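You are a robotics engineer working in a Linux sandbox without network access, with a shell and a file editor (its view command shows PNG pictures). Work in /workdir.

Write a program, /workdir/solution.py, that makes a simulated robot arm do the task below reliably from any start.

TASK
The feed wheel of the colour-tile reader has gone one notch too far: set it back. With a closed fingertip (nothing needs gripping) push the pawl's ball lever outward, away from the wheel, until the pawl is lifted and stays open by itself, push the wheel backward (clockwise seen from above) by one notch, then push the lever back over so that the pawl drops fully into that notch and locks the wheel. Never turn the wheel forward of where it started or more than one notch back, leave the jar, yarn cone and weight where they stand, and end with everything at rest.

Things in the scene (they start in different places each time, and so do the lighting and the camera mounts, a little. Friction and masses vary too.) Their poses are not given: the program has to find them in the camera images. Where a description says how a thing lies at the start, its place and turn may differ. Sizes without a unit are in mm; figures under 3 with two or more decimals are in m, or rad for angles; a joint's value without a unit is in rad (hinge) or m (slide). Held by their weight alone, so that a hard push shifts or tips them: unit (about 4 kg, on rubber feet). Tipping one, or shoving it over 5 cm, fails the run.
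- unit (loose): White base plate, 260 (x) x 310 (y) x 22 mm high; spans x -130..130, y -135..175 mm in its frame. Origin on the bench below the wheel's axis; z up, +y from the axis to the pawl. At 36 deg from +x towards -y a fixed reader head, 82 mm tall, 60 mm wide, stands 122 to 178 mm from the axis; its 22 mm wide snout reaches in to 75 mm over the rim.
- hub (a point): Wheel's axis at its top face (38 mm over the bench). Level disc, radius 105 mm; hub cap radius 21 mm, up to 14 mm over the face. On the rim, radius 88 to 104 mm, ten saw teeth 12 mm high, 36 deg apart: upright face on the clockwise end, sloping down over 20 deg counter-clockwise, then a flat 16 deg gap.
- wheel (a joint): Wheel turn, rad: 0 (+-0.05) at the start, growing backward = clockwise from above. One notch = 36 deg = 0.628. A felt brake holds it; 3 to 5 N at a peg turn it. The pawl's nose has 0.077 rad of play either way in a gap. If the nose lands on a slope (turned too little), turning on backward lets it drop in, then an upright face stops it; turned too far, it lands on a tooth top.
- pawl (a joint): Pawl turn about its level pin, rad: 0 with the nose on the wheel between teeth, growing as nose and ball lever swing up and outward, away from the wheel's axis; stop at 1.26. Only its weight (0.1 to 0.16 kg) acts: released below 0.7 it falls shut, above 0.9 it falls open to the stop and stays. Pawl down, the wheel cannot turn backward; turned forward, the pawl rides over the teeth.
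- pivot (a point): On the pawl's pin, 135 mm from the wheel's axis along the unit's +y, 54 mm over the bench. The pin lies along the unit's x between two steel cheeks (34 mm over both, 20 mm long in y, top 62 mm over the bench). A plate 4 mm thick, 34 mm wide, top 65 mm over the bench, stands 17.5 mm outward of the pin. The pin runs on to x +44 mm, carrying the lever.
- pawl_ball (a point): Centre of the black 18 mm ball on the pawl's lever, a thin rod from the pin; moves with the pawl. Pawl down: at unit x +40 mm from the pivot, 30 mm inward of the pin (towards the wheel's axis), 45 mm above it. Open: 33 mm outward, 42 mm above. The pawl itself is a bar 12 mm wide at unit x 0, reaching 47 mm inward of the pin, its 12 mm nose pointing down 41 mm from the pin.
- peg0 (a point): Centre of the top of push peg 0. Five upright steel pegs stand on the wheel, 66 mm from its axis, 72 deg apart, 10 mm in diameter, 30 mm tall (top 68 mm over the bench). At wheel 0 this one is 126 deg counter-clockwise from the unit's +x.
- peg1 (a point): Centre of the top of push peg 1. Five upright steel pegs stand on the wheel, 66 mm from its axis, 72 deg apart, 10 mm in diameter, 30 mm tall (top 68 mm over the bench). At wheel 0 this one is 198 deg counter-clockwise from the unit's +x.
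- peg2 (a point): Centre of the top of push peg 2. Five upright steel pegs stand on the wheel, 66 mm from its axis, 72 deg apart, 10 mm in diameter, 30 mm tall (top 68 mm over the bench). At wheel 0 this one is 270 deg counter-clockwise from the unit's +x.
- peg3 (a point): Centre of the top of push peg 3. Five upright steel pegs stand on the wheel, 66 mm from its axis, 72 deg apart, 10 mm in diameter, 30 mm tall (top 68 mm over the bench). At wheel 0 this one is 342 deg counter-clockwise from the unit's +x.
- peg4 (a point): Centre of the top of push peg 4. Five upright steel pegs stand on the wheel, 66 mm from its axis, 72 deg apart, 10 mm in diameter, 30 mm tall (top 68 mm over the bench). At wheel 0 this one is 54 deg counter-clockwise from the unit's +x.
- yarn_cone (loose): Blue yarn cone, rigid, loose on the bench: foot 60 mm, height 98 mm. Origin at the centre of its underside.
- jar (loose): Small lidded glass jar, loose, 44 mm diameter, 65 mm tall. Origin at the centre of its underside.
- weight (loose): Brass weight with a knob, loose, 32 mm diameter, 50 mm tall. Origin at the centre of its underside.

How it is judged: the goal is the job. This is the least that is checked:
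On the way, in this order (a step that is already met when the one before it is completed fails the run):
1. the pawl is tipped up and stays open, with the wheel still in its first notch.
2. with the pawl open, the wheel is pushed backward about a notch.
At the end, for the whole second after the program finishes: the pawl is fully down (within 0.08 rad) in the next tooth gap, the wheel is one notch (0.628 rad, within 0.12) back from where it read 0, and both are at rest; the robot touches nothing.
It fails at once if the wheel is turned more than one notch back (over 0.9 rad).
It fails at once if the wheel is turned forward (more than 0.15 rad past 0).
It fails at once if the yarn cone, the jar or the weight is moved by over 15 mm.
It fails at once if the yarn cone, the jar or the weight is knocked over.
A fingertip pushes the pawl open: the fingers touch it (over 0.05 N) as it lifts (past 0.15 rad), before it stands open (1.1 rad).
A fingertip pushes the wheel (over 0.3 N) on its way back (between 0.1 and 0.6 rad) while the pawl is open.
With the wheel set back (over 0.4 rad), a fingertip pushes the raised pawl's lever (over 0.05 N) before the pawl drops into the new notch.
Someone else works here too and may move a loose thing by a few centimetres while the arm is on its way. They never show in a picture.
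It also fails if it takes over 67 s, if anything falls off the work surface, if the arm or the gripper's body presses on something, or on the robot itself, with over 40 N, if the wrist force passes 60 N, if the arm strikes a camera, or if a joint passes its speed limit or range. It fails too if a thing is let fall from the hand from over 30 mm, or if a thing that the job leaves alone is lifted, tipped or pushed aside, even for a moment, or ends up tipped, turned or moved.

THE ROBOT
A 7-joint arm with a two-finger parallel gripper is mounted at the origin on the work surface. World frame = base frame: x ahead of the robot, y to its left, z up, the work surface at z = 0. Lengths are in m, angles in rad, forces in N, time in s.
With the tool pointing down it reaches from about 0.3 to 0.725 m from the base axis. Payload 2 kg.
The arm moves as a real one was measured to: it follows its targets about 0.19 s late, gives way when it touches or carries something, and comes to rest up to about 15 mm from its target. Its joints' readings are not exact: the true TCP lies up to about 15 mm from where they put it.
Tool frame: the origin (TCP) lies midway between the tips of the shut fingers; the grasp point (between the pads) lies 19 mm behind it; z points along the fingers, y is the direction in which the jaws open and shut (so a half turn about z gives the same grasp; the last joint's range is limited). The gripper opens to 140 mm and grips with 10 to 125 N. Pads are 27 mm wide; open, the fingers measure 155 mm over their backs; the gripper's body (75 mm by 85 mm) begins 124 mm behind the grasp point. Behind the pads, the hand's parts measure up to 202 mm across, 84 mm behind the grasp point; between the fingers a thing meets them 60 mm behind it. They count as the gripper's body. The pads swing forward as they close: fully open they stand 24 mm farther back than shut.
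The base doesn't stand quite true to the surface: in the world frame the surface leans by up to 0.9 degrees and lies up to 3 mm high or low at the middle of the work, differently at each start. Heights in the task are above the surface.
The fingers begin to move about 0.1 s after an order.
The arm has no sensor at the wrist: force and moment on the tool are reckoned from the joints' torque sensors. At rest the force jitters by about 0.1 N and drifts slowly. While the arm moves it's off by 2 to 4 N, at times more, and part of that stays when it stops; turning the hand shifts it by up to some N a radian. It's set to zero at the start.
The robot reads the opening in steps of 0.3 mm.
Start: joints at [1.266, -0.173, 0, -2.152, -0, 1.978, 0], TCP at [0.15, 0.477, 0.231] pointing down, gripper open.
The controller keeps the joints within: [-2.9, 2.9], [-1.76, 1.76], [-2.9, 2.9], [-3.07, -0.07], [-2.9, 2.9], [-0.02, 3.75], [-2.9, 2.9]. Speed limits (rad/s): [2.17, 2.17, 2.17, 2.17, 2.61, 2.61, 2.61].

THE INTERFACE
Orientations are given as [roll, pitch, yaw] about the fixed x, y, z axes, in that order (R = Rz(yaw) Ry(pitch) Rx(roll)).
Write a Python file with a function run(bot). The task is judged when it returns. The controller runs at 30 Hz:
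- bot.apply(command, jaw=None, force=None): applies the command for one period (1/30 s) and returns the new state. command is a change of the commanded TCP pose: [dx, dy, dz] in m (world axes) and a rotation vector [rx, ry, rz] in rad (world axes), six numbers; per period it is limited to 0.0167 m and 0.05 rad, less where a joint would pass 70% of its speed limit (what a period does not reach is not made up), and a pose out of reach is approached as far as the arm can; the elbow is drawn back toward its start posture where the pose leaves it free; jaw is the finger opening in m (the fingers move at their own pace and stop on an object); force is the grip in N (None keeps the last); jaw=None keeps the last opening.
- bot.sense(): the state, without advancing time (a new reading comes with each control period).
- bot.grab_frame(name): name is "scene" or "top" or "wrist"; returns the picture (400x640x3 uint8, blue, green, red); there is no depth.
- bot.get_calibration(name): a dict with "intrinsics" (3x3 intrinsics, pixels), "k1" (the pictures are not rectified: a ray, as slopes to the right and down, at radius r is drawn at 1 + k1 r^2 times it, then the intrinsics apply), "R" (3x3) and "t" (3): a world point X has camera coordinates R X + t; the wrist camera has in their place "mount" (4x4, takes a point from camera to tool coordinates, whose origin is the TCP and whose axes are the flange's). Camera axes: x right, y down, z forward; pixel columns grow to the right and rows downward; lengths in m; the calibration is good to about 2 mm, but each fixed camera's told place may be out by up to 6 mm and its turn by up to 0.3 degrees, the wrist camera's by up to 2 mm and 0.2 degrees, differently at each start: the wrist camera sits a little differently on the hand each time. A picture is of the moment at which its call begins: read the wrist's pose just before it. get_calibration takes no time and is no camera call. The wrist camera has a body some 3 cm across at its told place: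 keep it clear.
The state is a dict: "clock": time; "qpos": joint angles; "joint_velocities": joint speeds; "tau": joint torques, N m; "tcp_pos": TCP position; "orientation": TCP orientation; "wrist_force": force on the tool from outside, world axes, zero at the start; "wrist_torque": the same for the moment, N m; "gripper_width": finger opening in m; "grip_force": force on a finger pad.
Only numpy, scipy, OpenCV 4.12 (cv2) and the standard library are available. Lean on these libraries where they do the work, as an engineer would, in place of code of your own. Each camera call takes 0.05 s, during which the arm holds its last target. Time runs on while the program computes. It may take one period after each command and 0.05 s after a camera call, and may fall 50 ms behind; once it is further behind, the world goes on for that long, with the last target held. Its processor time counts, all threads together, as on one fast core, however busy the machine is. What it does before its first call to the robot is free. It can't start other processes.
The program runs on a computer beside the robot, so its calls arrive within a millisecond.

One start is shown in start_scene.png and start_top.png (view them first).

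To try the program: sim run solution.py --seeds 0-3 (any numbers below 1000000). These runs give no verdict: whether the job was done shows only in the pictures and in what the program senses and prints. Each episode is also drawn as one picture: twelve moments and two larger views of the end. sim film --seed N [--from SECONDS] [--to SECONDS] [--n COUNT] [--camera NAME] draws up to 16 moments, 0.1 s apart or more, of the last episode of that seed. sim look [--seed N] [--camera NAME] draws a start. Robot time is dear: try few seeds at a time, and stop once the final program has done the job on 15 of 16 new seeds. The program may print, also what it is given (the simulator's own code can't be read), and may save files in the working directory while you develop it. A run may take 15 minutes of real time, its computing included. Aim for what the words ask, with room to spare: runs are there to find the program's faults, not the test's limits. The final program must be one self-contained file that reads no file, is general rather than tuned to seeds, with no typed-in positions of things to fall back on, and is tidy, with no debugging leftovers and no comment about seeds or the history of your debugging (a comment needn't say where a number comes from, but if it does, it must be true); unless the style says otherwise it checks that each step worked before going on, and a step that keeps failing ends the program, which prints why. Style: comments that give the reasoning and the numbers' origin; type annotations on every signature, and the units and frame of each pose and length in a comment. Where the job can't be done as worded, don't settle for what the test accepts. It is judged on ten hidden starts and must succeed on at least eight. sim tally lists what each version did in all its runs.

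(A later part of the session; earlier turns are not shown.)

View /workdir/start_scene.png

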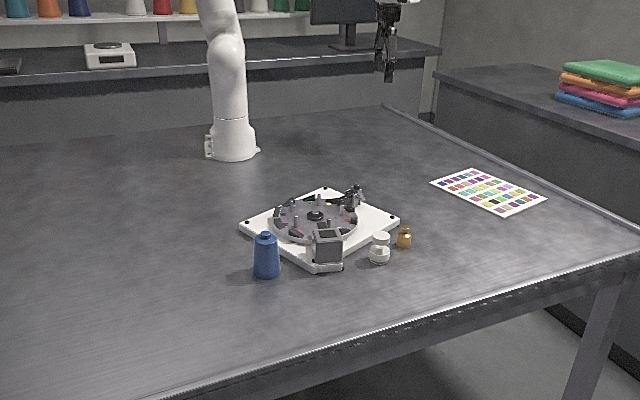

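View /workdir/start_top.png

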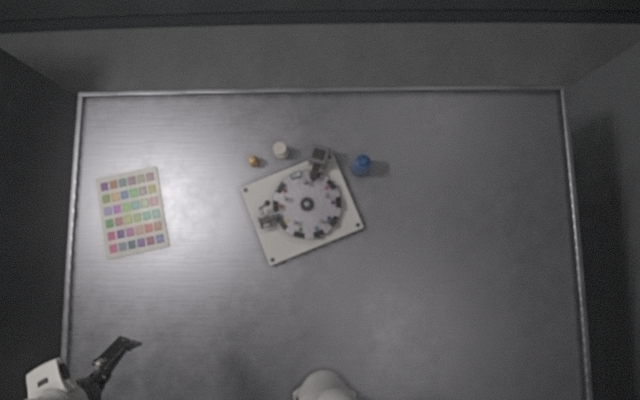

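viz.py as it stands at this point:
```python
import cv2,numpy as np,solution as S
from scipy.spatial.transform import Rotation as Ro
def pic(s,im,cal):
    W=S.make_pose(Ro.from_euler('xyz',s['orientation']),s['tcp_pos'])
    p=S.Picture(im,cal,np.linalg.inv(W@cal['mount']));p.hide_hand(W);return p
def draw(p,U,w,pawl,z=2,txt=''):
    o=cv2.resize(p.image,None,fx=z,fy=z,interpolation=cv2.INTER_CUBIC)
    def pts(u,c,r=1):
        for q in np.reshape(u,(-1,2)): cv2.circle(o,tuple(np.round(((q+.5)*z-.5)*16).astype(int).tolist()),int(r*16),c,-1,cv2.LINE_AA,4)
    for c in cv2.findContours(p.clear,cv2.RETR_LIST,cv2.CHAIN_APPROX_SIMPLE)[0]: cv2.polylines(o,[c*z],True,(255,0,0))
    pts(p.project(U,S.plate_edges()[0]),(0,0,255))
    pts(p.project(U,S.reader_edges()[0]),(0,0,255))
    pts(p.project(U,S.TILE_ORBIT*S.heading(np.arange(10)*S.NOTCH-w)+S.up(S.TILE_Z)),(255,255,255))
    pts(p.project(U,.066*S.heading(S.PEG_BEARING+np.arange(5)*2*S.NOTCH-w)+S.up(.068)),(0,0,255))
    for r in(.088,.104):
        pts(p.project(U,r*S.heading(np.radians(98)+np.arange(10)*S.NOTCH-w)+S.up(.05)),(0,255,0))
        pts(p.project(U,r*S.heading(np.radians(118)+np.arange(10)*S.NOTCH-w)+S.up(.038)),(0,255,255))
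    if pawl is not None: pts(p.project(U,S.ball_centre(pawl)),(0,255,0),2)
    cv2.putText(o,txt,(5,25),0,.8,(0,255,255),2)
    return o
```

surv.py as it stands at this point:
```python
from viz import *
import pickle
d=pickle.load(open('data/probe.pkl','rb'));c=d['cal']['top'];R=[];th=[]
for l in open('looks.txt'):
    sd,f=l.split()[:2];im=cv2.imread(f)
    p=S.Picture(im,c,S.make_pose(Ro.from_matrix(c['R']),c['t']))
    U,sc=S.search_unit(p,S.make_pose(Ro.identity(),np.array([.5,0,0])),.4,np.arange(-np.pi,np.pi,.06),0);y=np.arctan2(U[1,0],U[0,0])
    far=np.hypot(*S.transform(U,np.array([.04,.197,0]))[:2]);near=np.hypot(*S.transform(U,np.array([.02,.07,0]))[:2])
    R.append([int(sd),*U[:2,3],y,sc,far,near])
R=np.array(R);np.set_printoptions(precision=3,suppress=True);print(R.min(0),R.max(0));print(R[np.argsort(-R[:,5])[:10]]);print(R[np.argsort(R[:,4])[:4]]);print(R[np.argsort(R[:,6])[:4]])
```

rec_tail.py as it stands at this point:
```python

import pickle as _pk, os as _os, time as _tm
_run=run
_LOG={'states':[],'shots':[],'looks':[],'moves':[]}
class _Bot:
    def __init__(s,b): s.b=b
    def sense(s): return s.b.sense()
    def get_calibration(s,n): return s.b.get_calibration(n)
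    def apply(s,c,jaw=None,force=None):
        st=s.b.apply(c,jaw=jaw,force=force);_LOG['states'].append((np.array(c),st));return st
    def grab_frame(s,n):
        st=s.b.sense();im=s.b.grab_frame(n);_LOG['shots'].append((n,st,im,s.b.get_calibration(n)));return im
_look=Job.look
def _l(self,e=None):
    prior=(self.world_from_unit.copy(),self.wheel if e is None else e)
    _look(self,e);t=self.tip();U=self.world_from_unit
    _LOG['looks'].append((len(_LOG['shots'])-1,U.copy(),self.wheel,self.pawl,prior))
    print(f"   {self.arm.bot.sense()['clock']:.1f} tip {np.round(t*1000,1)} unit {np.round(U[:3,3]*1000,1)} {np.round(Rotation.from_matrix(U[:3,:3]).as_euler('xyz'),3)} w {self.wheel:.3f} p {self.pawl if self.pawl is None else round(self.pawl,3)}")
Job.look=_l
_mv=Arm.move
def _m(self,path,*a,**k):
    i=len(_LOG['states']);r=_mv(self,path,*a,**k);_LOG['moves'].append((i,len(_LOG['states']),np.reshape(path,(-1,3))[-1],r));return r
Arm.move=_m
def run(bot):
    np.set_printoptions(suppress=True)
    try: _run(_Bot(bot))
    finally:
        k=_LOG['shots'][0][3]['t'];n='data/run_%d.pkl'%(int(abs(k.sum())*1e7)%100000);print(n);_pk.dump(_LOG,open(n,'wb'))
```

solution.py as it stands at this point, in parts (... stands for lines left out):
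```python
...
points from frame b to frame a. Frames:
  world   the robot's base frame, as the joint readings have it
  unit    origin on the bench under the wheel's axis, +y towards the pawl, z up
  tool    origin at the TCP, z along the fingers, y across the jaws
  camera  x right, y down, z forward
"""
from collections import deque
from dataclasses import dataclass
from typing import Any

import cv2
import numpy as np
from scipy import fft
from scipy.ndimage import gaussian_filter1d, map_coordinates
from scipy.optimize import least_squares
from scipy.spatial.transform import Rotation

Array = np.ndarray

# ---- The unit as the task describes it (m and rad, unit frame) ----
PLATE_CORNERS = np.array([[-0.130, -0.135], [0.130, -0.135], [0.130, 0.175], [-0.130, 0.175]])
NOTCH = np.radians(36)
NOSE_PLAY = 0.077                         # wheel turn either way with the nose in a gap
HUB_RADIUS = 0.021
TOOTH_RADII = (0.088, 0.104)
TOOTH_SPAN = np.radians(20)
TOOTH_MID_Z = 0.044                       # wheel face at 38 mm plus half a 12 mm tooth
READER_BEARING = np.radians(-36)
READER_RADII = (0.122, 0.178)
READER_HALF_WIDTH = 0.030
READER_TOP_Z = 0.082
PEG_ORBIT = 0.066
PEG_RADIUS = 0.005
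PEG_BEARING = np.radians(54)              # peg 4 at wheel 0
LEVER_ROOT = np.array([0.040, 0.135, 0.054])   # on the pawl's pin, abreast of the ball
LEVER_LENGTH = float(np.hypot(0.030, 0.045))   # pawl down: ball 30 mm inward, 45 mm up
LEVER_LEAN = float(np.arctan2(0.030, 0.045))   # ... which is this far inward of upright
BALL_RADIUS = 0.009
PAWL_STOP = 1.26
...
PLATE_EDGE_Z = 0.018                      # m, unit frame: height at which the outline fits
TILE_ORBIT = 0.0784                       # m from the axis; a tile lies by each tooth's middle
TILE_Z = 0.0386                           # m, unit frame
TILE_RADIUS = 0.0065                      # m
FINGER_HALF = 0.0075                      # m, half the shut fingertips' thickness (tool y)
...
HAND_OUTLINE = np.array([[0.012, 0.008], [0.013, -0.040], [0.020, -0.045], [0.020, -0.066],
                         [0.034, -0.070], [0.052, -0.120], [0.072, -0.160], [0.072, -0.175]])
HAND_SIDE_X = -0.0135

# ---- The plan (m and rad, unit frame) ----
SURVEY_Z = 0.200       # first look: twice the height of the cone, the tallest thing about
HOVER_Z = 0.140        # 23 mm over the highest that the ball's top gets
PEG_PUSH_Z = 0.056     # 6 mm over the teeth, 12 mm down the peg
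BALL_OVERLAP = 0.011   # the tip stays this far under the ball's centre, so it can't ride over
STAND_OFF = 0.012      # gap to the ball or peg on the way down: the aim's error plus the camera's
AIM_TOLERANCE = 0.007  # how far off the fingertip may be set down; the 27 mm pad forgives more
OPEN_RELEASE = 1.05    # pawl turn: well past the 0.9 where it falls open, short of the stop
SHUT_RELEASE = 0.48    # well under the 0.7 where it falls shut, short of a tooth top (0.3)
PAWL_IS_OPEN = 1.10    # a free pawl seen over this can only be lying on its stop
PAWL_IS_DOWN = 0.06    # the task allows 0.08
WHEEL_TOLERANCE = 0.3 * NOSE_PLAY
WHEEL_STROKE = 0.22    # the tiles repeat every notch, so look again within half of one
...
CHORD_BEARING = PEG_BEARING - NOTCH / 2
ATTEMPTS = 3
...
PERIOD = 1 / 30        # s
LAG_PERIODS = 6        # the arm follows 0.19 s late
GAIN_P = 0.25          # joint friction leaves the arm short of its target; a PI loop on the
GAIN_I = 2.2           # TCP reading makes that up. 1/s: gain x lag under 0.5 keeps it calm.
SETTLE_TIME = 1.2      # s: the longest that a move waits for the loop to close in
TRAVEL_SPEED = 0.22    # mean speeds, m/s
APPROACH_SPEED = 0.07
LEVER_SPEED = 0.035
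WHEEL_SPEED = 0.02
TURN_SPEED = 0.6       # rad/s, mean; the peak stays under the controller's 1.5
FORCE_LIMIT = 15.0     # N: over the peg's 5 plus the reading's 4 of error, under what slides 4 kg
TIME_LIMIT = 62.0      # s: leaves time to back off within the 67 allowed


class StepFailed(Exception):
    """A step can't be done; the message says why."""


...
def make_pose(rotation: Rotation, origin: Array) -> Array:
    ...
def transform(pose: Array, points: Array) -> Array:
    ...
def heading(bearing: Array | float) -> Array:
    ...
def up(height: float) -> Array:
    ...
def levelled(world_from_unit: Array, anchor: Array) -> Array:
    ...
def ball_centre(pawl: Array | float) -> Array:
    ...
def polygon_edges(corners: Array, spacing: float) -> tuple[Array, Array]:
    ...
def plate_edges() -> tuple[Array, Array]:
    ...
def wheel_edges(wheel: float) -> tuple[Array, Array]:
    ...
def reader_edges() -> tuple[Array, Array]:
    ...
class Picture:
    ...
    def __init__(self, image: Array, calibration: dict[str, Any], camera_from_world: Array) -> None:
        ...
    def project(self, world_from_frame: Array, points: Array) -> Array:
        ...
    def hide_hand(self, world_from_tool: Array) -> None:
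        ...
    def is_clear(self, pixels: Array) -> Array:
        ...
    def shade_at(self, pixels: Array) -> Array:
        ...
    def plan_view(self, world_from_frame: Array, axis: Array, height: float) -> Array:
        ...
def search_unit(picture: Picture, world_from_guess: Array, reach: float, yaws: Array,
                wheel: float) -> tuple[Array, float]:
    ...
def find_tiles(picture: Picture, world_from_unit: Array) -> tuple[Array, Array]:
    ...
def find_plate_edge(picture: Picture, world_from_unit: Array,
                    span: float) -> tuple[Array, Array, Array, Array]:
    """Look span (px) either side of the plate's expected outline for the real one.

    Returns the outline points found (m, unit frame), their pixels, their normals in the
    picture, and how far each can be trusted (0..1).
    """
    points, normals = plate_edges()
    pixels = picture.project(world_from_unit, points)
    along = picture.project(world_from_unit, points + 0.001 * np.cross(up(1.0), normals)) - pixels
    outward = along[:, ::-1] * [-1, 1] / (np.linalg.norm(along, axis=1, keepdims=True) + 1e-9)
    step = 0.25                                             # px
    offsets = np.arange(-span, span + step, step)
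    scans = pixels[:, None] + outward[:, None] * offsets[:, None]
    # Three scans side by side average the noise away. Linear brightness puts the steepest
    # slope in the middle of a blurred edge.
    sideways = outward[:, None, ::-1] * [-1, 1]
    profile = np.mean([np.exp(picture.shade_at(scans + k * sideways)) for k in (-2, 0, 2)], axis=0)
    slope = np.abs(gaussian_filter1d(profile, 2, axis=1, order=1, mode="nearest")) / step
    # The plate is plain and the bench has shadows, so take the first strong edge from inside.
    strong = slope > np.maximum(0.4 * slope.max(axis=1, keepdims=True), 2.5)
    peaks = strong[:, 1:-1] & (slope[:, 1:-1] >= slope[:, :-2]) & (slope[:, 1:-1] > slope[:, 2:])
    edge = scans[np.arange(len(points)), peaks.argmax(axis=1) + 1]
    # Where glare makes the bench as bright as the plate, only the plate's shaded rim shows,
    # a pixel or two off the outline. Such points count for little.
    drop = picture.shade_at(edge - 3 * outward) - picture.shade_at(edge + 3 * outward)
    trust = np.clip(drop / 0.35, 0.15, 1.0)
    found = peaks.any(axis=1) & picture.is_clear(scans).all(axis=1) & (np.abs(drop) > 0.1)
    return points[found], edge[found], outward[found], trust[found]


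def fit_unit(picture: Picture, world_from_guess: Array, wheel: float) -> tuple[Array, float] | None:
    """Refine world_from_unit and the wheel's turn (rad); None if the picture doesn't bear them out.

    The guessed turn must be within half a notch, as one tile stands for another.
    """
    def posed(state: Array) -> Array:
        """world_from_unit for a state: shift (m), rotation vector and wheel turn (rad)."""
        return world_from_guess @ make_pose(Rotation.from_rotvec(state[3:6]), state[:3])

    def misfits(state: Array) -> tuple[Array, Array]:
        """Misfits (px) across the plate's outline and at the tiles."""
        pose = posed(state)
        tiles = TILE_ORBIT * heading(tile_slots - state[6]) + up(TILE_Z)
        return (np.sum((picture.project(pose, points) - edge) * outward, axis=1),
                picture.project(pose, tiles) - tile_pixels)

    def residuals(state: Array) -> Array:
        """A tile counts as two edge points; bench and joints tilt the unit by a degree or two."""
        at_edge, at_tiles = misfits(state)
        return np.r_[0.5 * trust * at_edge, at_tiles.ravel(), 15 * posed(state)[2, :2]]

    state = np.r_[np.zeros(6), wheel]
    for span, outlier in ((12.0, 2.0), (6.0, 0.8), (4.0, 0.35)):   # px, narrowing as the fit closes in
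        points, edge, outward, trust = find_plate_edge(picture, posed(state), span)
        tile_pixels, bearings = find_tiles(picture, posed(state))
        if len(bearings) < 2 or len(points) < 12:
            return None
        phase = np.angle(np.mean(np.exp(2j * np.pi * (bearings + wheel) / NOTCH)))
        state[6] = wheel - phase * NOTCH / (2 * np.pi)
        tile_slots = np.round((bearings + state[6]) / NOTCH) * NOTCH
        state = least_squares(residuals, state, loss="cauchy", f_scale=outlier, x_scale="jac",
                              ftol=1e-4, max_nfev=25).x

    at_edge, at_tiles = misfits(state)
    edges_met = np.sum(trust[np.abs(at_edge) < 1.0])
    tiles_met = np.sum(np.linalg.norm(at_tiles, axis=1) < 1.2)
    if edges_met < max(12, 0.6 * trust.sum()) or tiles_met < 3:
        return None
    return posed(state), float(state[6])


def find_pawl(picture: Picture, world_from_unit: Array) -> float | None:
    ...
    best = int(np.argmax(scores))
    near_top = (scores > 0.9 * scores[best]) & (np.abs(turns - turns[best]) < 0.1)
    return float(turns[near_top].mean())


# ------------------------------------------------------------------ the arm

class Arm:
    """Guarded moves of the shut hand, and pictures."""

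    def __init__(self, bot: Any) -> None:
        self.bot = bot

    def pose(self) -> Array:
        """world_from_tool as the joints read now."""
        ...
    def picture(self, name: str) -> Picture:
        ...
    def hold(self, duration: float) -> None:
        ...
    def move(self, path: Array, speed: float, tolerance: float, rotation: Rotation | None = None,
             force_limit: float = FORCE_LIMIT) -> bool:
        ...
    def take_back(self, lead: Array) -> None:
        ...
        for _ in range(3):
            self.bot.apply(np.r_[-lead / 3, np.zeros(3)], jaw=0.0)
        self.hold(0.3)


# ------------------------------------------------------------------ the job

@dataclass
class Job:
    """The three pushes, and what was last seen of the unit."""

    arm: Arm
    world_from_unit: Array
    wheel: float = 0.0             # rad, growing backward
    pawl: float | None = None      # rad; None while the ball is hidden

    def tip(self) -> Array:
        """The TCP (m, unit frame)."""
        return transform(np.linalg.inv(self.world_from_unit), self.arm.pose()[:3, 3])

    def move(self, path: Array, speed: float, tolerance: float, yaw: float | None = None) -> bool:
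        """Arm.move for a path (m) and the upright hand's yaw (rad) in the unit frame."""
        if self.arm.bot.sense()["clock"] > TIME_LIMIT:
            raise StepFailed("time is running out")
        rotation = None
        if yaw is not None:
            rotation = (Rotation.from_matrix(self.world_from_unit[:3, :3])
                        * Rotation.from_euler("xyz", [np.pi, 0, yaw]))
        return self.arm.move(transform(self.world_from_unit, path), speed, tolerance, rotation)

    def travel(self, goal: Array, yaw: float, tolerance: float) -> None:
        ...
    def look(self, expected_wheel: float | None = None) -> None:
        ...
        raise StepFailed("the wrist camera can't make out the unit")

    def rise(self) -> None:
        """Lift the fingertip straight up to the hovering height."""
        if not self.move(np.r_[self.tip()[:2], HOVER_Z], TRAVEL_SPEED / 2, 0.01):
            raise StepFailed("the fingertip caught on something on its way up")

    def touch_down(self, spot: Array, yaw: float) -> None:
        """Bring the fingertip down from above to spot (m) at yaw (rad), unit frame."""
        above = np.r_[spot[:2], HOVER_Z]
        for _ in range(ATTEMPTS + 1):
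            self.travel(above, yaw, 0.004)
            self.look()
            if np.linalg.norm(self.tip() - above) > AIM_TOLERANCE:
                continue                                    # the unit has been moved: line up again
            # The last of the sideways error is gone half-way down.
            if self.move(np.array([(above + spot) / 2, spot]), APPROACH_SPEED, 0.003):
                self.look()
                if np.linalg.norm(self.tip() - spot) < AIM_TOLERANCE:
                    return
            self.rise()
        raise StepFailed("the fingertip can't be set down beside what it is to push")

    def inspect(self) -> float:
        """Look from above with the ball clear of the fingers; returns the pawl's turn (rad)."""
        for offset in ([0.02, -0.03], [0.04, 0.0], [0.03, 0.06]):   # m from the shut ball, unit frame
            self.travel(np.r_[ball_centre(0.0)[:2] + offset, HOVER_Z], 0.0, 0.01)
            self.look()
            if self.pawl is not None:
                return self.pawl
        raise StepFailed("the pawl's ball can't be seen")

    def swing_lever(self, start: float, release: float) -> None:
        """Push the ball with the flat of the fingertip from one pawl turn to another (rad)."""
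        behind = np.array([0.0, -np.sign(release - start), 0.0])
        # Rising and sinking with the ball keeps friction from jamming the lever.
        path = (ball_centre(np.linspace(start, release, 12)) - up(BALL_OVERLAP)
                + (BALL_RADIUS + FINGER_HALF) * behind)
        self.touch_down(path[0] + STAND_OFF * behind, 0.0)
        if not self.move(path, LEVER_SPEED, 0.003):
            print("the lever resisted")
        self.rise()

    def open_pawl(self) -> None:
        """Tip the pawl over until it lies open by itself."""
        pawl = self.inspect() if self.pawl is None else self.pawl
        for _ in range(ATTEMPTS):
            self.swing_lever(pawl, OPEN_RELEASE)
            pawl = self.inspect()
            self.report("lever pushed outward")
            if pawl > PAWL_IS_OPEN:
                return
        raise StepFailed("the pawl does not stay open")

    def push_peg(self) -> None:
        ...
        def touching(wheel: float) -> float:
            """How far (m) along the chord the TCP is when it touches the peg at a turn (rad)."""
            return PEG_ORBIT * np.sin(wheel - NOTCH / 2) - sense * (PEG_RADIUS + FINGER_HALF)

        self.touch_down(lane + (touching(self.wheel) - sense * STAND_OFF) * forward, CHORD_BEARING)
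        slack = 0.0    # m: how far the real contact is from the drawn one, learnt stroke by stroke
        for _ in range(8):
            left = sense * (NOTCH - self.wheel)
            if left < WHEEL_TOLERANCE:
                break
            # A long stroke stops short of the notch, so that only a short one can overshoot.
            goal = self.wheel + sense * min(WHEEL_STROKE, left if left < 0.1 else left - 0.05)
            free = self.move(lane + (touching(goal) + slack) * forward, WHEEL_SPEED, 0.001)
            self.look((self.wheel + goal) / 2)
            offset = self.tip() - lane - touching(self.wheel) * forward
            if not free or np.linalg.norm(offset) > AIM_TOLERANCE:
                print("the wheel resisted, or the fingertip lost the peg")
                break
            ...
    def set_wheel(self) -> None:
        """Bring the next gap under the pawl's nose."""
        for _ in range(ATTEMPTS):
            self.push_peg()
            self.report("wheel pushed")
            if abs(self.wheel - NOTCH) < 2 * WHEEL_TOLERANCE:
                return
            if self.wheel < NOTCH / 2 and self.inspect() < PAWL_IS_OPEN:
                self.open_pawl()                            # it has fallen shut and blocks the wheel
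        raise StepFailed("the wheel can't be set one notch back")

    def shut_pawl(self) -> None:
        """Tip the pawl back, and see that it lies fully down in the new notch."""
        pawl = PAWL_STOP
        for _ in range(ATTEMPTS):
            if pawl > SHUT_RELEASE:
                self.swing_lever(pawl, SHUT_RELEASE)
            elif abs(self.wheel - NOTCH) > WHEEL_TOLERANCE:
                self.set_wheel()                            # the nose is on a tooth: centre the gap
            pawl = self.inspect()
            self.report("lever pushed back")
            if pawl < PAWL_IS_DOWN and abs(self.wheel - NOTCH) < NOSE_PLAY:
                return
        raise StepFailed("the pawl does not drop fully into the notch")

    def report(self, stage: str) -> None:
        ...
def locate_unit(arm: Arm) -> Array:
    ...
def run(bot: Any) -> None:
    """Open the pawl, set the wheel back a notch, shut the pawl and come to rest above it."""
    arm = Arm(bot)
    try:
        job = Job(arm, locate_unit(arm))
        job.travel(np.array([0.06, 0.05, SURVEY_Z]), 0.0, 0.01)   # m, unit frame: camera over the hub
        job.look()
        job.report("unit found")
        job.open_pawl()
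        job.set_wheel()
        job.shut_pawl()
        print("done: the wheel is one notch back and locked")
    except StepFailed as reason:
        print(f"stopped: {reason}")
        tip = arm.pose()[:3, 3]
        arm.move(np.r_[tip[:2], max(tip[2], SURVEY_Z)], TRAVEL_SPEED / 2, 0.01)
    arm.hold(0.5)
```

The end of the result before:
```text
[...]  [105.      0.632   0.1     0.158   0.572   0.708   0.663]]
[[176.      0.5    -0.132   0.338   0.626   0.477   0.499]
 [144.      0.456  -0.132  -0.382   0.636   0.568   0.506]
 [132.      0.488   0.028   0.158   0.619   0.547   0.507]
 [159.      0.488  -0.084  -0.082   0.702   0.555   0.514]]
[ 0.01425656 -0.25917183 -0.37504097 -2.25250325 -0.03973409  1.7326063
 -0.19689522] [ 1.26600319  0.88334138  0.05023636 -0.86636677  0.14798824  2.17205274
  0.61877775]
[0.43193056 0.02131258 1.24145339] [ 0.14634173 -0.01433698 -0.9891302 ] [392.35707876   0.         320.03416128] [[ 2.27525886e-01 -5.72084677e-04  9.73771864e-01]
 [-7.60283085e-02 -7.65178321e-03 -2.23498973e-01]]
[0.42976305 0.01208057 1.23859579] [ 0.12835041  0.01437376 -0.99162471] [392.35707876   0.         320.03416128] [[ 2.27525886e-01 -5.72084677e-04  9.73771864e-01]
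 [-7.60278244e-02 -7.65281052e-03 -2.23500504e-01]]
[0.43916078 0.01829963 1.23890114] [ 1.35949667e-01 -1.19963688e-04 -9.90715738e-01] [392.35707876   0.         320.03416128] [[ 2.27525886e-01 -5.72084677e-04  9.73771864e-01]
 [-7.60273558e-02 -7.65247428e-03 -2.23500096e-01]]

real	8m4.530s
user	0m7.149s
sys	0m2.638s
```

```bash
cd /workdir; python3 - <<'E'
s=open('solution.py').read()
def rep(a,b):
    global s
    assert s.count(a)==1,a
    s=s.replace(a,b)
rep('''        """Arm.move for a path (m) and the upright hand's yaw (rad) in the unit frame."""''','''        """Arm.move for a path (m) and the hand's yaw (rad; None keeps it) in the unit frame."""''')
rep('''        rotation = None
        if yaw is not None:
            rotation = (Rotation.from_matrix(self.world_from_unit[:3, :3])
                        * Rotation.from_euler("xyz", [np.pi, 0, yaw]))
        return self.arm.move(transform(self.world_from_unit, path), speed, tolerance, rotation)
''','''        world_path = transform(self.world_from_unit, np.atleast_2d(path))
        rotation = None
        if yaw is not None:
            rotation = (reaching_lean(world_path[-1]) * Rotation.from_matrix(self.world_from_unit[:3, :3])
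                        * Rotation.from_euler("xyz", [np.pi, 0, yaw]))
        return self.arm.move(world_path, speed, tolerance, rotation)
''')
rep('''class Arm:
''','''def reaching_lean(tip: Array) -> Rotation:
    """Outward lean (world) of the hand that keeps the wrist within reach for a TCP (m, world)."""
    distance = np.hypot(tip[0], tip[1])
    lean = np.clip((distance - UPRIGHT_REACH) / WRIST_TO_TIP, 0.0, MAX_LEAN)
    return Rotation.from_rotvec(lean * np.cross(tip, up(1.0)) / distance)


class Arm:
''')
rep('''TIME_LIMIT =''','''UPRIGHT_REACH = 0.725  # m from the base axis, with the tool pointing down
WRIST_TO_TIP = 0.35    # m, roughly: the lever by which a lean of the hand adds reach
MAX_LEAN = 0.22        # rad: moves the pad's face only 2.5 mm at the ball's height
TIME_LIMIT =''')
open('solution.py','w').write(s)
E
cat > surv2.py <<'E'
from viz import *
import pickle
d=pickle.load(open('data/probe.pkl','rb'));c=d['cal']['top'];th=[]
for l in list(open('looks.txt'))[:40]:
    sd,f=l.split()[:2];im=cv2.imread(f)
    p=S.Picture(im,c,S.make_pose(Ro.from_matrix(c['R']),c['t']))
    U,sc=S.search_unit(p,S.make_pose(Ro.identity(),np.array([.5,0,0])),.4,np.arange(-np.pi,np.pi,.06),0)
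    o=cv2.remap(im,p.plan_view(U,np.arange(-.33,.33,.003),.03),None,1)[::-1].copy();cv2.circle(o,(123,44),4,(0,0,255));cv2.putText(o,sd,(2,14),0,.5,(0,255,255));th.append(o)
cv2.imwrite('m.png',np.vstack([np.hstack(th[i:i+8]) for i in range(0,40,8)]))
E
python3 surv2.py; cat solution.py rec_tail.py > dev.py; sim run dev.py --seeds 112; sim run dev.py --seeds 156-158
```

View /workdir/m.png

```text
seed 112: ran (39.24 s, 1.19 s of it while the program computed)
  peaks (forces smoothed over 0.04 s; joint_speed as a share of its limit): {'wrist_N': 4.77, 'joint_speed': 0.44}
  printed:
       4.8 tip [ 51.4  64.5 192.2] unit [594.2 -53.9   5.4] [ 0.     0.    -0.732] w -0.032 p -0.002
     4.8 s  unit found: wheel -0.032 rad, pawl -0.002 rad
       6.7 tip [ 38.7  74.6 140.5] unit [596.  -53.7   5. ] [ 0.     0.    -0.729] w -0.032 p -0.005
       7.8 tip [41.7 77.1 86.3] unit [597.4 -53.8   5.6] [ 0.     0.    -0.724] w -0.030 p -0.017
       12.3 tip [ 54.9  74.9 140.7] unit [595.9 -53.7   6.1] [ 0.     0.    -0.728] w -0.031 p 1.243
    12.3 s  lever pushed outward: wheel -0.031 rad, pawl 1.243 rad
       14.8 tip [ 24.   75.1 141.4] unit [595.1 -53.3   4.6] [ 0.     0.    -0.728] w -0.032 p None
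       17.2 tip [22.5 72.9 55.8] unit [597.1 -52.9   5.3] [ 0.     0.    -0.724] w -0.033 p None
       20.0 tip [40.6 56.5 55.4] unit [596.5 -53.4   5.5] [ 0.     0.    -0.725] w 0.141 p None
       22.3 tip [47.6 42.1 55.1] unit [596.  -53.3   5.6] [ 0.     0.    -0.725] w 0.387 p None
       24.4 tip [53.9 31.5 55. ] unit [595.9 -53.2   5.8] [ 0.     0.    -0.725] w 0.572 p None
       26.4 tip [55.5 28.1 55. ] unit [595.9 -53.2   6. ] [ 0.     0.    -0.724] w 0.630 p None
       29.4 tip [ 48.2  36.9 139.8] unit [594.1 -53.4   5.2] [ 0.     0.    -0.728] w 0.630 p 1.23
    29.4 s  wheel pushed: wheel 0.630 rad, pawl 1.230 rad
       31.5 tip [ 39.1 193.6 139.6] unit [597.6 -52.    5.8] [ 0.     0.    -0.731] w 0.628 p 1.243
       32.7 tip [ 38.  196.6  83. ] unit [598.8 -52.7   6.7] [ 0.    0.   -0.73] w 0.625 p 1.265
       37.4 tip [ 59.5  79.  140.5] unit [596.2 -53.6   5.9] [ 0.     0.    -0.728] w 0.631 p -0.01
    37.4 s  lever pushed back: wheel 0.631 rad, pawl -0.010 rad
    done: the wheel is one notch back and locked
    data/run_82009.pkl
seed 112 drawn, picture: /workdir/pics/film_5_112.png
1 run
seed 156: ran (37.8 s, 1.67 s of it while the program computed)
  peaks (forces smoothed over 0.04 s; joint_speed as a share of its limit): {'wrist_N': 4.64, 'joint_speed': 0.45}
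  printed:
       6.3 tip [ 64.9  54.7 194. ] unit [ 601.2 -218.3    7.5] [ 0.     0.    -0.673] w -0.012 p 0.01
     6.3 s  unit found: wheel -0.012 rad, pawl 0.010 rad
       7.6 tip [ 36.4  74.3 142.3] unit [ 602.9 -218.2    6.9] [ 0.    0.   -0.67] w -0.012 p -0.002
       8.8 tip [38.5 76.4 89.7] unit [ 603.7 -218.9    7.3] [ 0.     0.    -0.665] w -0.010 p -0.012
       13.1 tip [ 55.5  77.2 141.1] unit [ 603.1 -218.7    7.3] [ 0.    0.   -0.67] w -0.013 p 1.278
    13.1 s  lever pushed outward: wheel -0.013 rad, pawl 1.278 rad
       15.5 tip [ 25.2  73.6 139.8] unit [ 602.4 -217.5    7.4] [ 0.     0.    -0.668] w -0.011 p None
       17.9 tip [22.3 72.7 55.6] unit [ 604.  -218.     8.1] [ 0.     0.    -0.665] w -0.013 p None
       20.8 tip [39.7 54.4 54.1] unit [ 603.6 -218.5    9.1] [ 0.     0.    -0.664] w 0.173 p None
       23.1 tip [49.3 43.3 54.5] unit [ 603.2 -218.6    9.4] [ 0.     0.    -0.665] w 0.397 p None
       25.2 tip [54.8 31.1 55.7] unit [ 603.  -218.6    9.4] [ 0.     0.    -0.665] w 0.596 p None
       26.9 tip [55.4 29.8 55.9] unit [ 603.  -218.7    9.4] [ 0.     0.    -0.665] w 0.616 p None
       29.6 tip [ 48.1  37.3 143.8] unit [ 601.4 -217.8    8.6] [ 0.     0.    -0.669] w 0.623 p 1.268
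    29.6 s  wheel pushed: wheel 0.623 rad, pawl 1.268 rad
       32.2 tip [ 42.2 198.2 140.6] unit [ 603.3 -217.5    7.2] [ 0.    0.   -0.67] w 0.623 p 1.26
    stopped: the wrist camera can't make out the unit
    data/run_84270.pkl
seed 157: ran (39.26 s, 1.18 s of it while the program computed)
  peaks (forces smoothed over 0.04 s; joint_speed as a share of its limit): {'wrist_N': 4.5, 'joint_speed': 0.44}
  printed:
       5.5 tip [ 57.5  52.2 193.8] unit [639.4 -67.2   7. ] [ 0.     0.    -0.435] w 0.035 p -0.002
     5.5 s  unit found: wheel 0.035 rad, pawl -0.002 rad
       7.5 tip [ 38.8  75.1 139.4] unit [640.9 -66.9   7.5] [ 0.     0.    -0.431] w 0.035 p 0.003
       9.7 tip [39.5 75.4 88. ] unit [642.5 -66.5   7.5] [ 0.     0.    -0.428] w 0.035 p -0.007
       14.6 tip [ 55.9  77.8 140.5] unit [641.3 -67.    7.9] [ 0.     0.    -0.433] w 0.033 p 1.263
    14.6 s  lever pushed outward: wheel 0.033 rad, pawl 1.263 rad
       16.7 tip [ 25.8  70.2 141.7] unit [641.8 -66.9   6.5] [ 0.     0.    -0.432] w 0.033 p None
       19.1 tip [24.6 69.2 55.5] unit [643.9 -66.    7.4] [ 0.     0.    -0.426] w 0.033 p None
       21.9 tip [41.1 51.5 54.4] unit [643.9 -66.3   7.8] [ 0.     0.    -0.428] w 0.243 p None
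       24.2 tip [50.4 39.7 54.4] unit [643.5 -66.6   8. ] [ 0.     0.    -0.426] w 0.474 p None
       25.4 tip [53.4 34.4 55.8] unit [643.2 -66.7   8.1] [ 0.     0.    -0.427] w 0.565 p None
       26.3 tip [55.1 30.2 56.4] unit [643.2 -66.8   8. ] [ 0.     0.    -0.428] w 0.639 p None
       29.4 tip [ 47.7  39.5 143.4] unit [641.  -67.3   7.2] [ 0.     0.    -0.431] w 0.640 p 1.278
    29.4 s  wheel pushed: wheel 0.640 rad, pawl 1.278 rad
       31.7 tip [ 43.2 194.7 138.8] unit [642.6 -63.9   7.8] [ 0.     0.    -0.429] w 0.643 p 1.23
       32.9 tip [ 37.8 196.8  85.3] unit [644.  -64.4   8.9] [ 0.     0.    -0.427] w 0.639 p 1.258
       37.5 tip [ 62.4  83.  139.6] unit [641.  -66.9   8.2] [ 0.     0.    -0.433] w 0.639 p 0.003
    37.5 s  lever pushed back: wheel 0.639 rad, pawl 0.003 rad
    done: the wheel is one notch back and locked
    data/run_36871.pkl
seed 158: ran (36.0 s, 1.12 s of it while the program computed)
  peaks (forces smoothed over 0.04 s; joint_speed as a share of its limit): {'wrist_N': 5.47, 'joint_speed': 0.48}
  printed:
       3.8 tip [ 53.6  54.9 192.2] unit [518.5 101.8   5. ] [ 0.     0.    -0.091] w -0.029 p -0.002
     3.8 s  unit found: wheel -0.029 rad, pawl -0.002 rad
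       5.7 tip [ 38.8  76.1 139.7] unit [519.1 102.4   5.5] [ 0.     0.    -0.089] w -0.031 p -0.007
       6.8 tip [42.5 77.  87.2] unit [518.9 102.6   5.5] [ 0.     0.    -0.084] w -0.029 p -0.01
       11.2 tip [ 57.2  78.  140.2] unit [518.9 102.    5.6] [ 0.     0.    -0.087] w -0.029 p 1.253
    11.2 s  lever pushed outward: wheel -0.029 rad, pawl 1.253 rad
       13.0 tip [ 20.6  73.4 141.2] unit [517.9 102.6   5.1] [ 0.     0.    -0.089] w -0.031 p None
       14.6 tip [24.2 73.  58.3] unit [517.8 103.5   5.6] [ 0.     0.    -0.087] w -0.035 p None
       17.4 tip [39.6 55.4 56.8] unit [517.5 102.9   5.7] [ 0.     0.    -0.084] w 0.140 p None
       19.6 tip [47.4 41.5 53.9] unit [517.1 102.7   5.6] [ 0.     0.    -0.083] w 0.388 p None
       21.8 tip [52.2 30.6 53.6] unit [517.2 102.7   6.4] [ 0.     0.    -0.085] w 0.565 p None
       23.8 tip [55.4 28.9 55.7] unit [517.4 102.2   6.6] [ 0.     0.    -0.085] w 0.616 p None
       26.9 tip [ 48.7  39.  143.6] unit [517.3 101.7   5.4] [ 0.     0.    -0.089] w 0.617 p 1.29
    26.9 s  wheel pushed: wheel 0.617 rad, pawl 1.290 rad
       28.5 tip [ 41.3 193.9 140.3] unit [520.2 103.9   4. ] [ 0.     0.    -0.087] w 0.620 p 1.225
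       29.8 tip [ 38.9 197.1  85.7] unit [520.7 103.3   6.1] [ 0.     0.    -0.089] w 0.615 p 1.273
       34.2 tip [ 59.8  77.8 140.7] unit [519.  101.9   5.6] [ 0.     0.    -0.088] w 0.618 p -0.005
    34.2 s  lever pushed back: wheel 0.618 rad, pawl -0.005 rad
    done: the wheel is one notch back and locked
    data/run_32340.pkl
seed 156 drawn, picture: /workdir/pics/film_8_156.png
seed 157 drawn, picture: /workdir/pics/film_8_157.png
seed 158 drawn, picture: /workdir/pics/film_8_158.png
3 run
```

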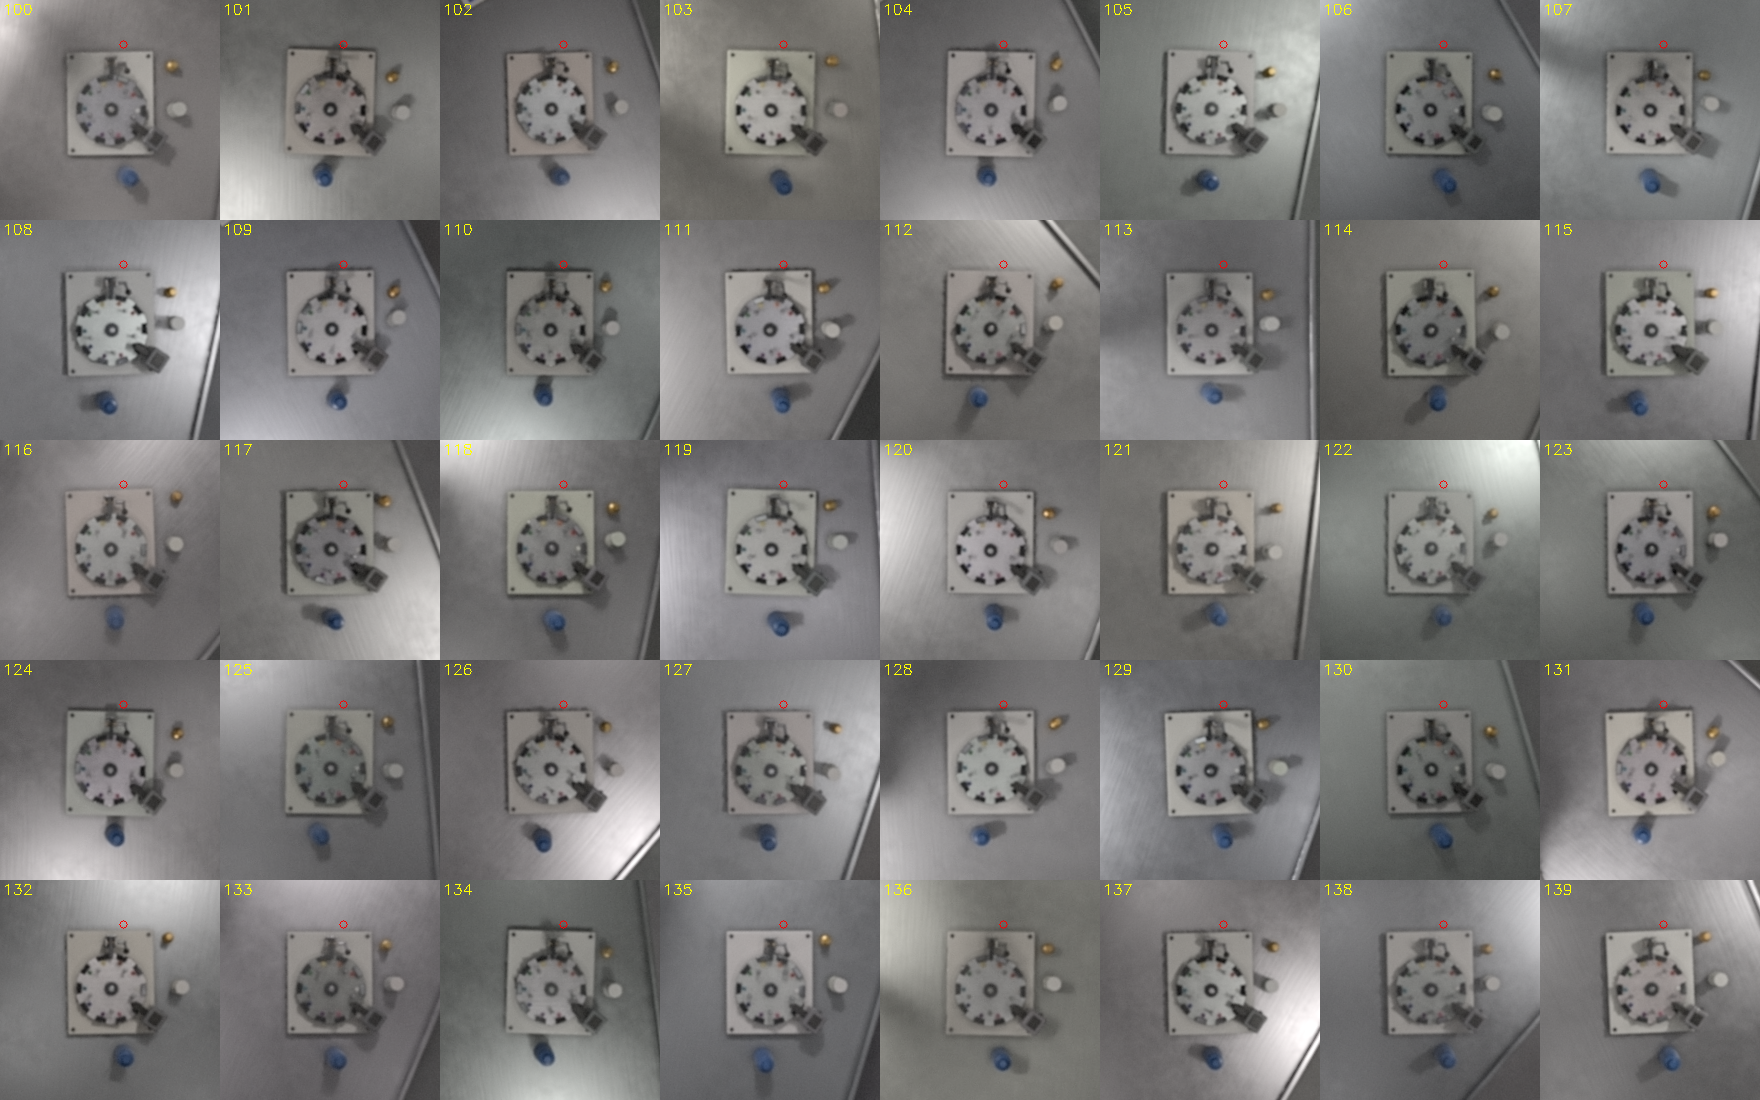

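```bash
cd /workdir; cat > f1.py <<'E'
from viz import *
import pickle,sys
np.set_printoptions(precision=2,suppress=True,linewidth=200)
L=pickle.load(open(sys.argv[1],'rb'));k,U,w,pw,_=L['looks'][-1];o=[]
for _,s,im,c in L['shots'][k+1:]:
    p=pic(s,im,c);g,sc=S.search_unit(p,U,.07,np.arange(-.16,.17,.04),w);print(sc,(g-U)[:3,3]*1e3,S.fit_unit(p,g,w))
    u,b=S.find_tiles(p,g);print(np.degrees(b));P,e,n,t=S.find_plate_edge(p,g,12);print(len(P),t.sum())
    d=draw(p,g,w,None)
    for q in e: cv2.circle(d,tuple((q*2+.5).astype(int).tolist()),2,(255,255,0))
    o.append(d)
cv2.imwrite('m.png',o[0])
E
python3 f1.py data/run_84270.pkl
```

View /workdir/m.png

```text
0.3915124535560608 [ 3.14 -2.48  0.  ] None
[-142.56 -178.82   34.05  144.95   71.94  108.89]
36 28.410107
0.39508485794067383 [ 3.14 -2.48  0.  ] None
[-142.51 -178.83   34.05  144.95   71.95  108.96]
36 28.367249
0.3986165523529053 [ 3.14 -2.48  0.  ] None
[-142.48 -178.86   34.1   144.98  108.93   71.92]
35 27.174969
```

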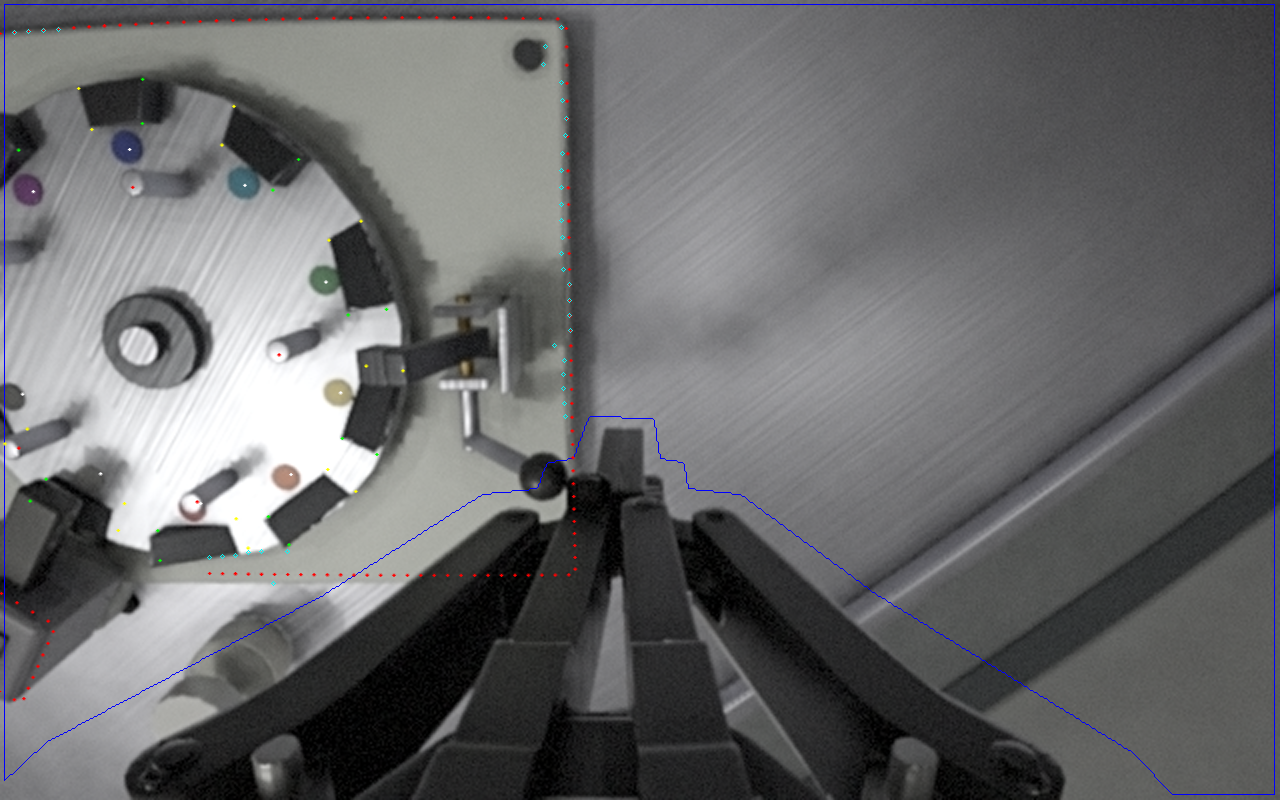

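```bash
cd /workdir; python3 - <<'E'
s=open('solution.py').read()
def rep(a,b):
    global s
    assert s.count(a)==1,a
    s=s.replace(a,b)
def between(a,b,new):
    global s
    i=s.index(a);j=s.index(b,i);s=s[:i]+new+s[j:]
between('''    slope = np.abs(gaussian_filter1d''','''    # Where glare makes''','''    fall = -gaussian_filter1d(profile, 2, axis=1, order=1, mode="nearest") / step
    # The outline is a fall from white plate to bench or shadow; a rise is the shadow's far
    # side, unless there is nothing else. Edges far from where they are expected rank lower.
    rank = np.maximum(fall, -0.3 * fall) * (1 - 0.6 * (offsets / span) ** 2)
    peaks = np.abs(fall) == maximum_filter1d(np.abs(fall), 9, axis=1)
    peaks[:, [0, -1]] = False
    rank *= peaks & (np.abs(fall) > 2.5) & picture.is_clear(scans)   # grey levels a pixel, over the noise
    edge = scans[np.arange(len(points)), rank.argmax(axis=1)]
''')
rep('''    drop = picture.shade_at(edge - 3 * outward) - picture.shade_at(edge + 3 * outward)
''','''    flanks = np.stack([edge - 3 * outward, edge + 3 * outward])
    drop = np.subtract(*picture.shade_at(flanks))
''')
rep("found = peaks.any(axis=1) & picture.is_clear(scans).all(axis=1) & (np.abs(drop) > 0.1)",
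    "found = rank.any(axis=1) & picture.is_clear(flanks).all(axis=0) & (np.abs(drop) > 0.1)")
rep("import gaussian_filter1d, map_coordinates","import gaussian_filter1d, map_coordinates, maximum_filter1d")
rep("((12.0, 2.0), (6.0, 0.8), (4.0, 0.35))","((10.0, 2.0), (6.0, 0.8), (4.0, 0.35))")

between('''@dataclass
class Job''','''    def tip(''','''class Job:
    """The three pushes, and what was last seen of the unit."""

    def __init__(self, arm: Arm, world_from_unit: Array) -> None:
        self.arm = arm
        self.fitted = world_from_unit            # with its tilt: the next look starts from it
        self.world_from_unit = world_from_unit   # levelled: moves are planned in it
        self.wheel = 0.0                         # rad, growing backward
        self.pawl: float | None = None           # rad; None while the ball is hidden

''')
rep("from dataclasses import dataclass\n","")
between('''    def look(''','''    def rise(''','''    def look(self) -> bool:
        """Measure the unit's pose, the wheel and the pawl with the wrist camera, if it can."""
        # Allow for the unit having been shifted (m) and turned (rad), more widely the second time.
        for reach, twist in ((0.07, 0.15), (0.14, 0.6)):
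            picture = self.arm.picture("wrist")
            guess, _ = search_unit(picture, self.fitted, reach,
                                   np.arange(-twist, twist + 0.01, 0.03), self.wheel)
            fit = fit_unit(picture, guess, self.wheel)
            if fit is not None:
                self.fitted, self.wheel = fit
                self.world_from_unit = levelled(self.fitted, self.arm.pose()[:3, 3])
                self.pawl = find_pawl(picture, self.fitted)
                return True
        print("the unit can't be made out from here")
        return False

    def inspect(self) -> float:
        """Look at the whole unit from above; returns the pawl's turn (rad)."""
        for viewpoint in VIEWPOINTS:
            self.travel(viewpoint, 0.0, 0.01)
            if self.look() and self.pawl is not None:
                return self.pawl
        raise StepFailed("the wrist camera can't make out the unit and its lever")

''')
between('''    def touch_down(''','''    def swing_lever(''','''    def touch_down(self, spot: Array, yaw: float) -> None:
        """Bring the fingertip down from above to spot (m) at yaw (rad), unit frame."""
        above = np.r_[spot[:2], HOVER_Z]
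        for _ in range(ATTEMPTS + 1):
            self.travel(above, yaw, 0.004)
            if not self.look():
                self.inspect()
                self.travel(above, yaw, 0.004)
            if np.linalg.norm(self.tip() - above) > AIM_TOLERANCE:
                continue                                    # the unit has been moved: line up again
            # The last of the sideways error is gone half-way down.
            if self.move(np.array([(above + spot) / 2, spot]), APPROACH_SPEED, 0.003):
                self.look()     # should it fail, the look from above is still good to a few mm
                if np.linalg.norm(self.tip() - spot) < AIM_TOLERANCE:
                    return
            self.rise()
        raise StepFailed("the fingertip can't be set down beside what it is to push")

''')
rep('''        pawl = self.inspect() if self.pawl is None else self.pawl
        for _ in range(ATTEMPTS):
            self.swing_lever(pawl, OPEN_RELEASE)
            pawl = self.inspect()
            self.report("lever pushed outward")
            if pawl > PAWL_IS_OPEN:
''','''        for _ in range(ATTEMPTS):
            self.swing_lever(self.pawl, OPEN_RELEASE)
            pawl = self.inspect()
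            self.report("lever pushed outward")
            if pawl > PAWL_IS_OPEN:
''')
rep('''            self.look((self.wheel + goal) / 2)
            offset = self.tip() - lane - touching(self.wheel) * forward
            if not free or np.linalg.norm(offset) > AIM_TOLERANCE:
                print("the wheel resisted, or the fingertip lost the peg")
''','''            self.wheel = (self.wheel + goal) / 2            # a guess that suits moved and unmoved alike
            seen = self.look()
            offset = self.tip() - lane - touching(self.wheel) * forward
            if not (free and seen and np.linalg.norm(offset) < AIM_TOLERANCE):
                print("the wheel resisted, or the peg was lost")
''')
rep('''        self.rise()
        self.look()
''','''        self.rise()
''')
rep('''            self.push_peg()
            self.report("wheel pushed")
            if abs(self.wheel - NOTCH) < 2 * WHEEL_TOLERANCE:
                return
            if self.wheel < NOTCH / 2 and self.inspect() < PAWL_IS_OPEN:
''','''            self.push_peg()
            pawl = self.inspect()
            self.report("wheel pushed")
            if abs(self.wheel - NOTCH) < 2 * WHEEL_TOLERANCE:
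                return
            if self.wheel < NOTCH / 2 and pawl < PAWL_IS_OPEN:
''')
rep('''        pawl = PAWL_STOP
        for _ in range(ATTEMPTS):
            if pawl > SHUT_RELEASE:
                self.swing_lever(pawl, SHUT_RELEASE)
''','''        for _ in range(ATTEMPTS):
            if self.pawl > SHUT_RELEASE:
                self.swing_lever(self.pawl, SHUT_RELEASE)
''')
rep('''        job.travel(np.array([0.06, 0.05, SURVEY_Z]), 0.0, 0.01)   # m, unit frame: camera over the hub
        job.look()
''','''        job.inspect(SURVEY_Z)
''')
rep('''    def inspect(self) -> float:
        """Look at the whole unit from above; returns the pawl's turn (rad)."""
        for viewpoint in VIEWPOINTS:
            self.travel(viewpoint, 0.0, 0.01)''','''    def inspect(self, height: float = HOVER_Z) -> float:
        """Look at the whole unit with the TCP at a height (m, unit frame); returns the pawl's turn (rad)."""
        for viewpoint in VIEWPOINTS:
            self.travel(np.r_[viewpoint, height], 0.0, 0.01)''')
rep('''PEG_PUSH_Z =''','''# TCP (x, y) from which the camera sees the plate, the tiles and the ball's whole arc past the
# fingers. The spare ones put the glare somewhere else.
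VIEWPOINTS = ((0.060, 0.075), (0.085, 0.020), (0.080, 0.140))
PEG_PUSH_Z =''')
open('solution.py','w').write(s)

s=open('rec_tail.py').read()
rep('''def _l(self,e=None):
    prior=(self.world_from_unit.copy(),self.wheel if e is None else e)
    _look(self,e);t=self.tip();U=self.world_from_unit''','''def _l(self):
    prior=(self.fitted.copy(),self.wheel)
    if not _look(self): return False
    t=self.tip();U=self.fitted''')
rep('''round(self.pawl,3)}")
''','''round(self.pawl,3)}")
    return True
''')
open('rec_tail.py','w').write(s)
E
cat > stress.py <<'E'
from viz import *
import pickle,sys,glob
from multiprocessing import Pool
cv2.setNumThreads(1)
def one(f):
  rng=np.random.default_rng(0);L=pickle.load(open(f,'rb'));out=[];looks={l[0]:l for l in L['looks']};U=None
  for k,(n,s,im,c) in enumerate(L['shots']):
    if k in looks:_,U,w,_,_=looks[k]
    if n!='wrist' or U is None:continue
    p=pic(s,im,c);res=[]
    for t in range(4):
        G=U@S.make_pose(Ro.from_rotvec(rng.uniform(-1,1,3)*[.02,.02,.13]*(t>0)),rng.uniform(-1,1,3)*[.04,.04,.008]*(t>0));w0=w+rng.uniform(-.12,.12)
        g,sc=S.search_unit(p,G,.07,np.arange(-.15,.16,.03),w0);r=S.fit_unit(p,g,w0)
        if r is None: res.append([np.nan]*7);continue
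        pw=S.find_pawl(p,r[0]);P,e,o,tr=S.find_plate_edge(p,r[0],4)
        res.append([*S.transform(np.linalg.inv(r[0]),s['tcp_pos'])*1e3,r[1],np.nan if pw is None else pw,tr.sum(),len(S.find_tiles(p,r[0])[0])])
    res=np.array(res);ok=~np.isnan(res[:,0]);r=res[ok]
    out.append((f,k,ok.sum(),np.ptp(r[:,:3],axis=0).max() if ok.any() else 0,np.ptp(r[:,3]) if ok.any() else 0,r[0] if ok.any() else None,w))
  return out
np.set_printoptions(precision=3,suppress=True,linewidth=200)
with Pool(4) as P: R=sum(P.map(one,sys.argv[1:]),[])
print(len(R),'pictures; fits ok',sum(r[2] for r in R),'of',4*len(R))
for r in R:
    if r[2]<4 or r[3]>1.2 or r[4]>.006 or abs(r[5][3]-r[6])>.008 or r[5][5]<25 or r[5][6]<5:print(r)
E
OMP_NUM_THREADS=1 python3 stress.py data/run_*.pkl
```

```text
100 pictures; fits ok 397 of 400
('data/run_10583.pkl', 8, np.int64(4), np.float64(0.10584118467204817), np.float64(0.0008793472237431446), array([26.848, 68.63 , 52.268, -0.041,    nan, 31.88 ,  6.   ]), -0.04880888727951886)
('data/run_10583.pkl', 12, np.int64(4), np.float64(0.07429337437114825), np.float64(0.0014000264362952763), array([26.871, 68.793, 52.642, -0.041,    nan, 30.842,  6.   ]), -0.048987567372806434)
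('data/run_32340.pkl', 11, np.int64(4), np.float64(0.775496716143742), np.float64(0.0027752448543783004), array([ 48.106,  38.76 , 143.897,   0.615,   1.298,  46.216,   4.   ]), 0.6170190498731258)
('data/run_36871.pkl', 2, np.int64(4), np.float64(0.07772900736480892), np.float64(0.0002610054980061935), array([ 38.288,  74.861, 139.448,   0.035,   0.003,  76.346,   4.   ]), 0.03492205617395609)
('data/run_36871.pkl', 11, np.int64(4), np.float64(0.2781967680184323), np.float64(0.0010815319774882814), array([ 47.807,  39.512, 143.523,   0.639,   1.28 ,  53.263,   4.   ]), 0.6396612117472382)
('data/run_84270.pkl', 12, np.int64(2), np.float64(0.2522767250693505), np.float64(0.0010615028392924053), array([ 42.61 , 197.278, 140.127,   0.623,   1.25 ,  71.997,   4.   ]), 0.6229690848072963)
('data/run_84270.pkl', 13, np.int64(4), np.float64(1.945001572896956), np.float64(0.0021048158589123123), array([ 39.144, 196.396,  81.545,   0.621,   1.26 ,  63.146,   4.   ]), 0.6229690848072963)
('data/run_84270.pkl', 14, np.int64(4), np.float64(0.6676759685111904), np.float64(0.0006234986355152516), array([ 39.591, 196.151,  81.734,   0.621,   1.255,  63.204,   4.   ]), 0.6229690848072963)
('data/run_84270.pkl', 15, np.int64(4), np.float64(1.3782083130279403), np.float64(0.002188263687609493), array([ 39.43 , 196.288,  80.57 ,   0.622,   1.27 ,  62.245,   4.   ]), 0.6229690848072963)
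('data/run_84574.pkl', 1, np.int64(3), np.float64(0.16390723905001892), np.float64(0.0002129787983540382), array([ 60.281,  62.513, 195.201,   0.047,   0.   , 105.249,   6.   ]), 0.047112726471263244)
```

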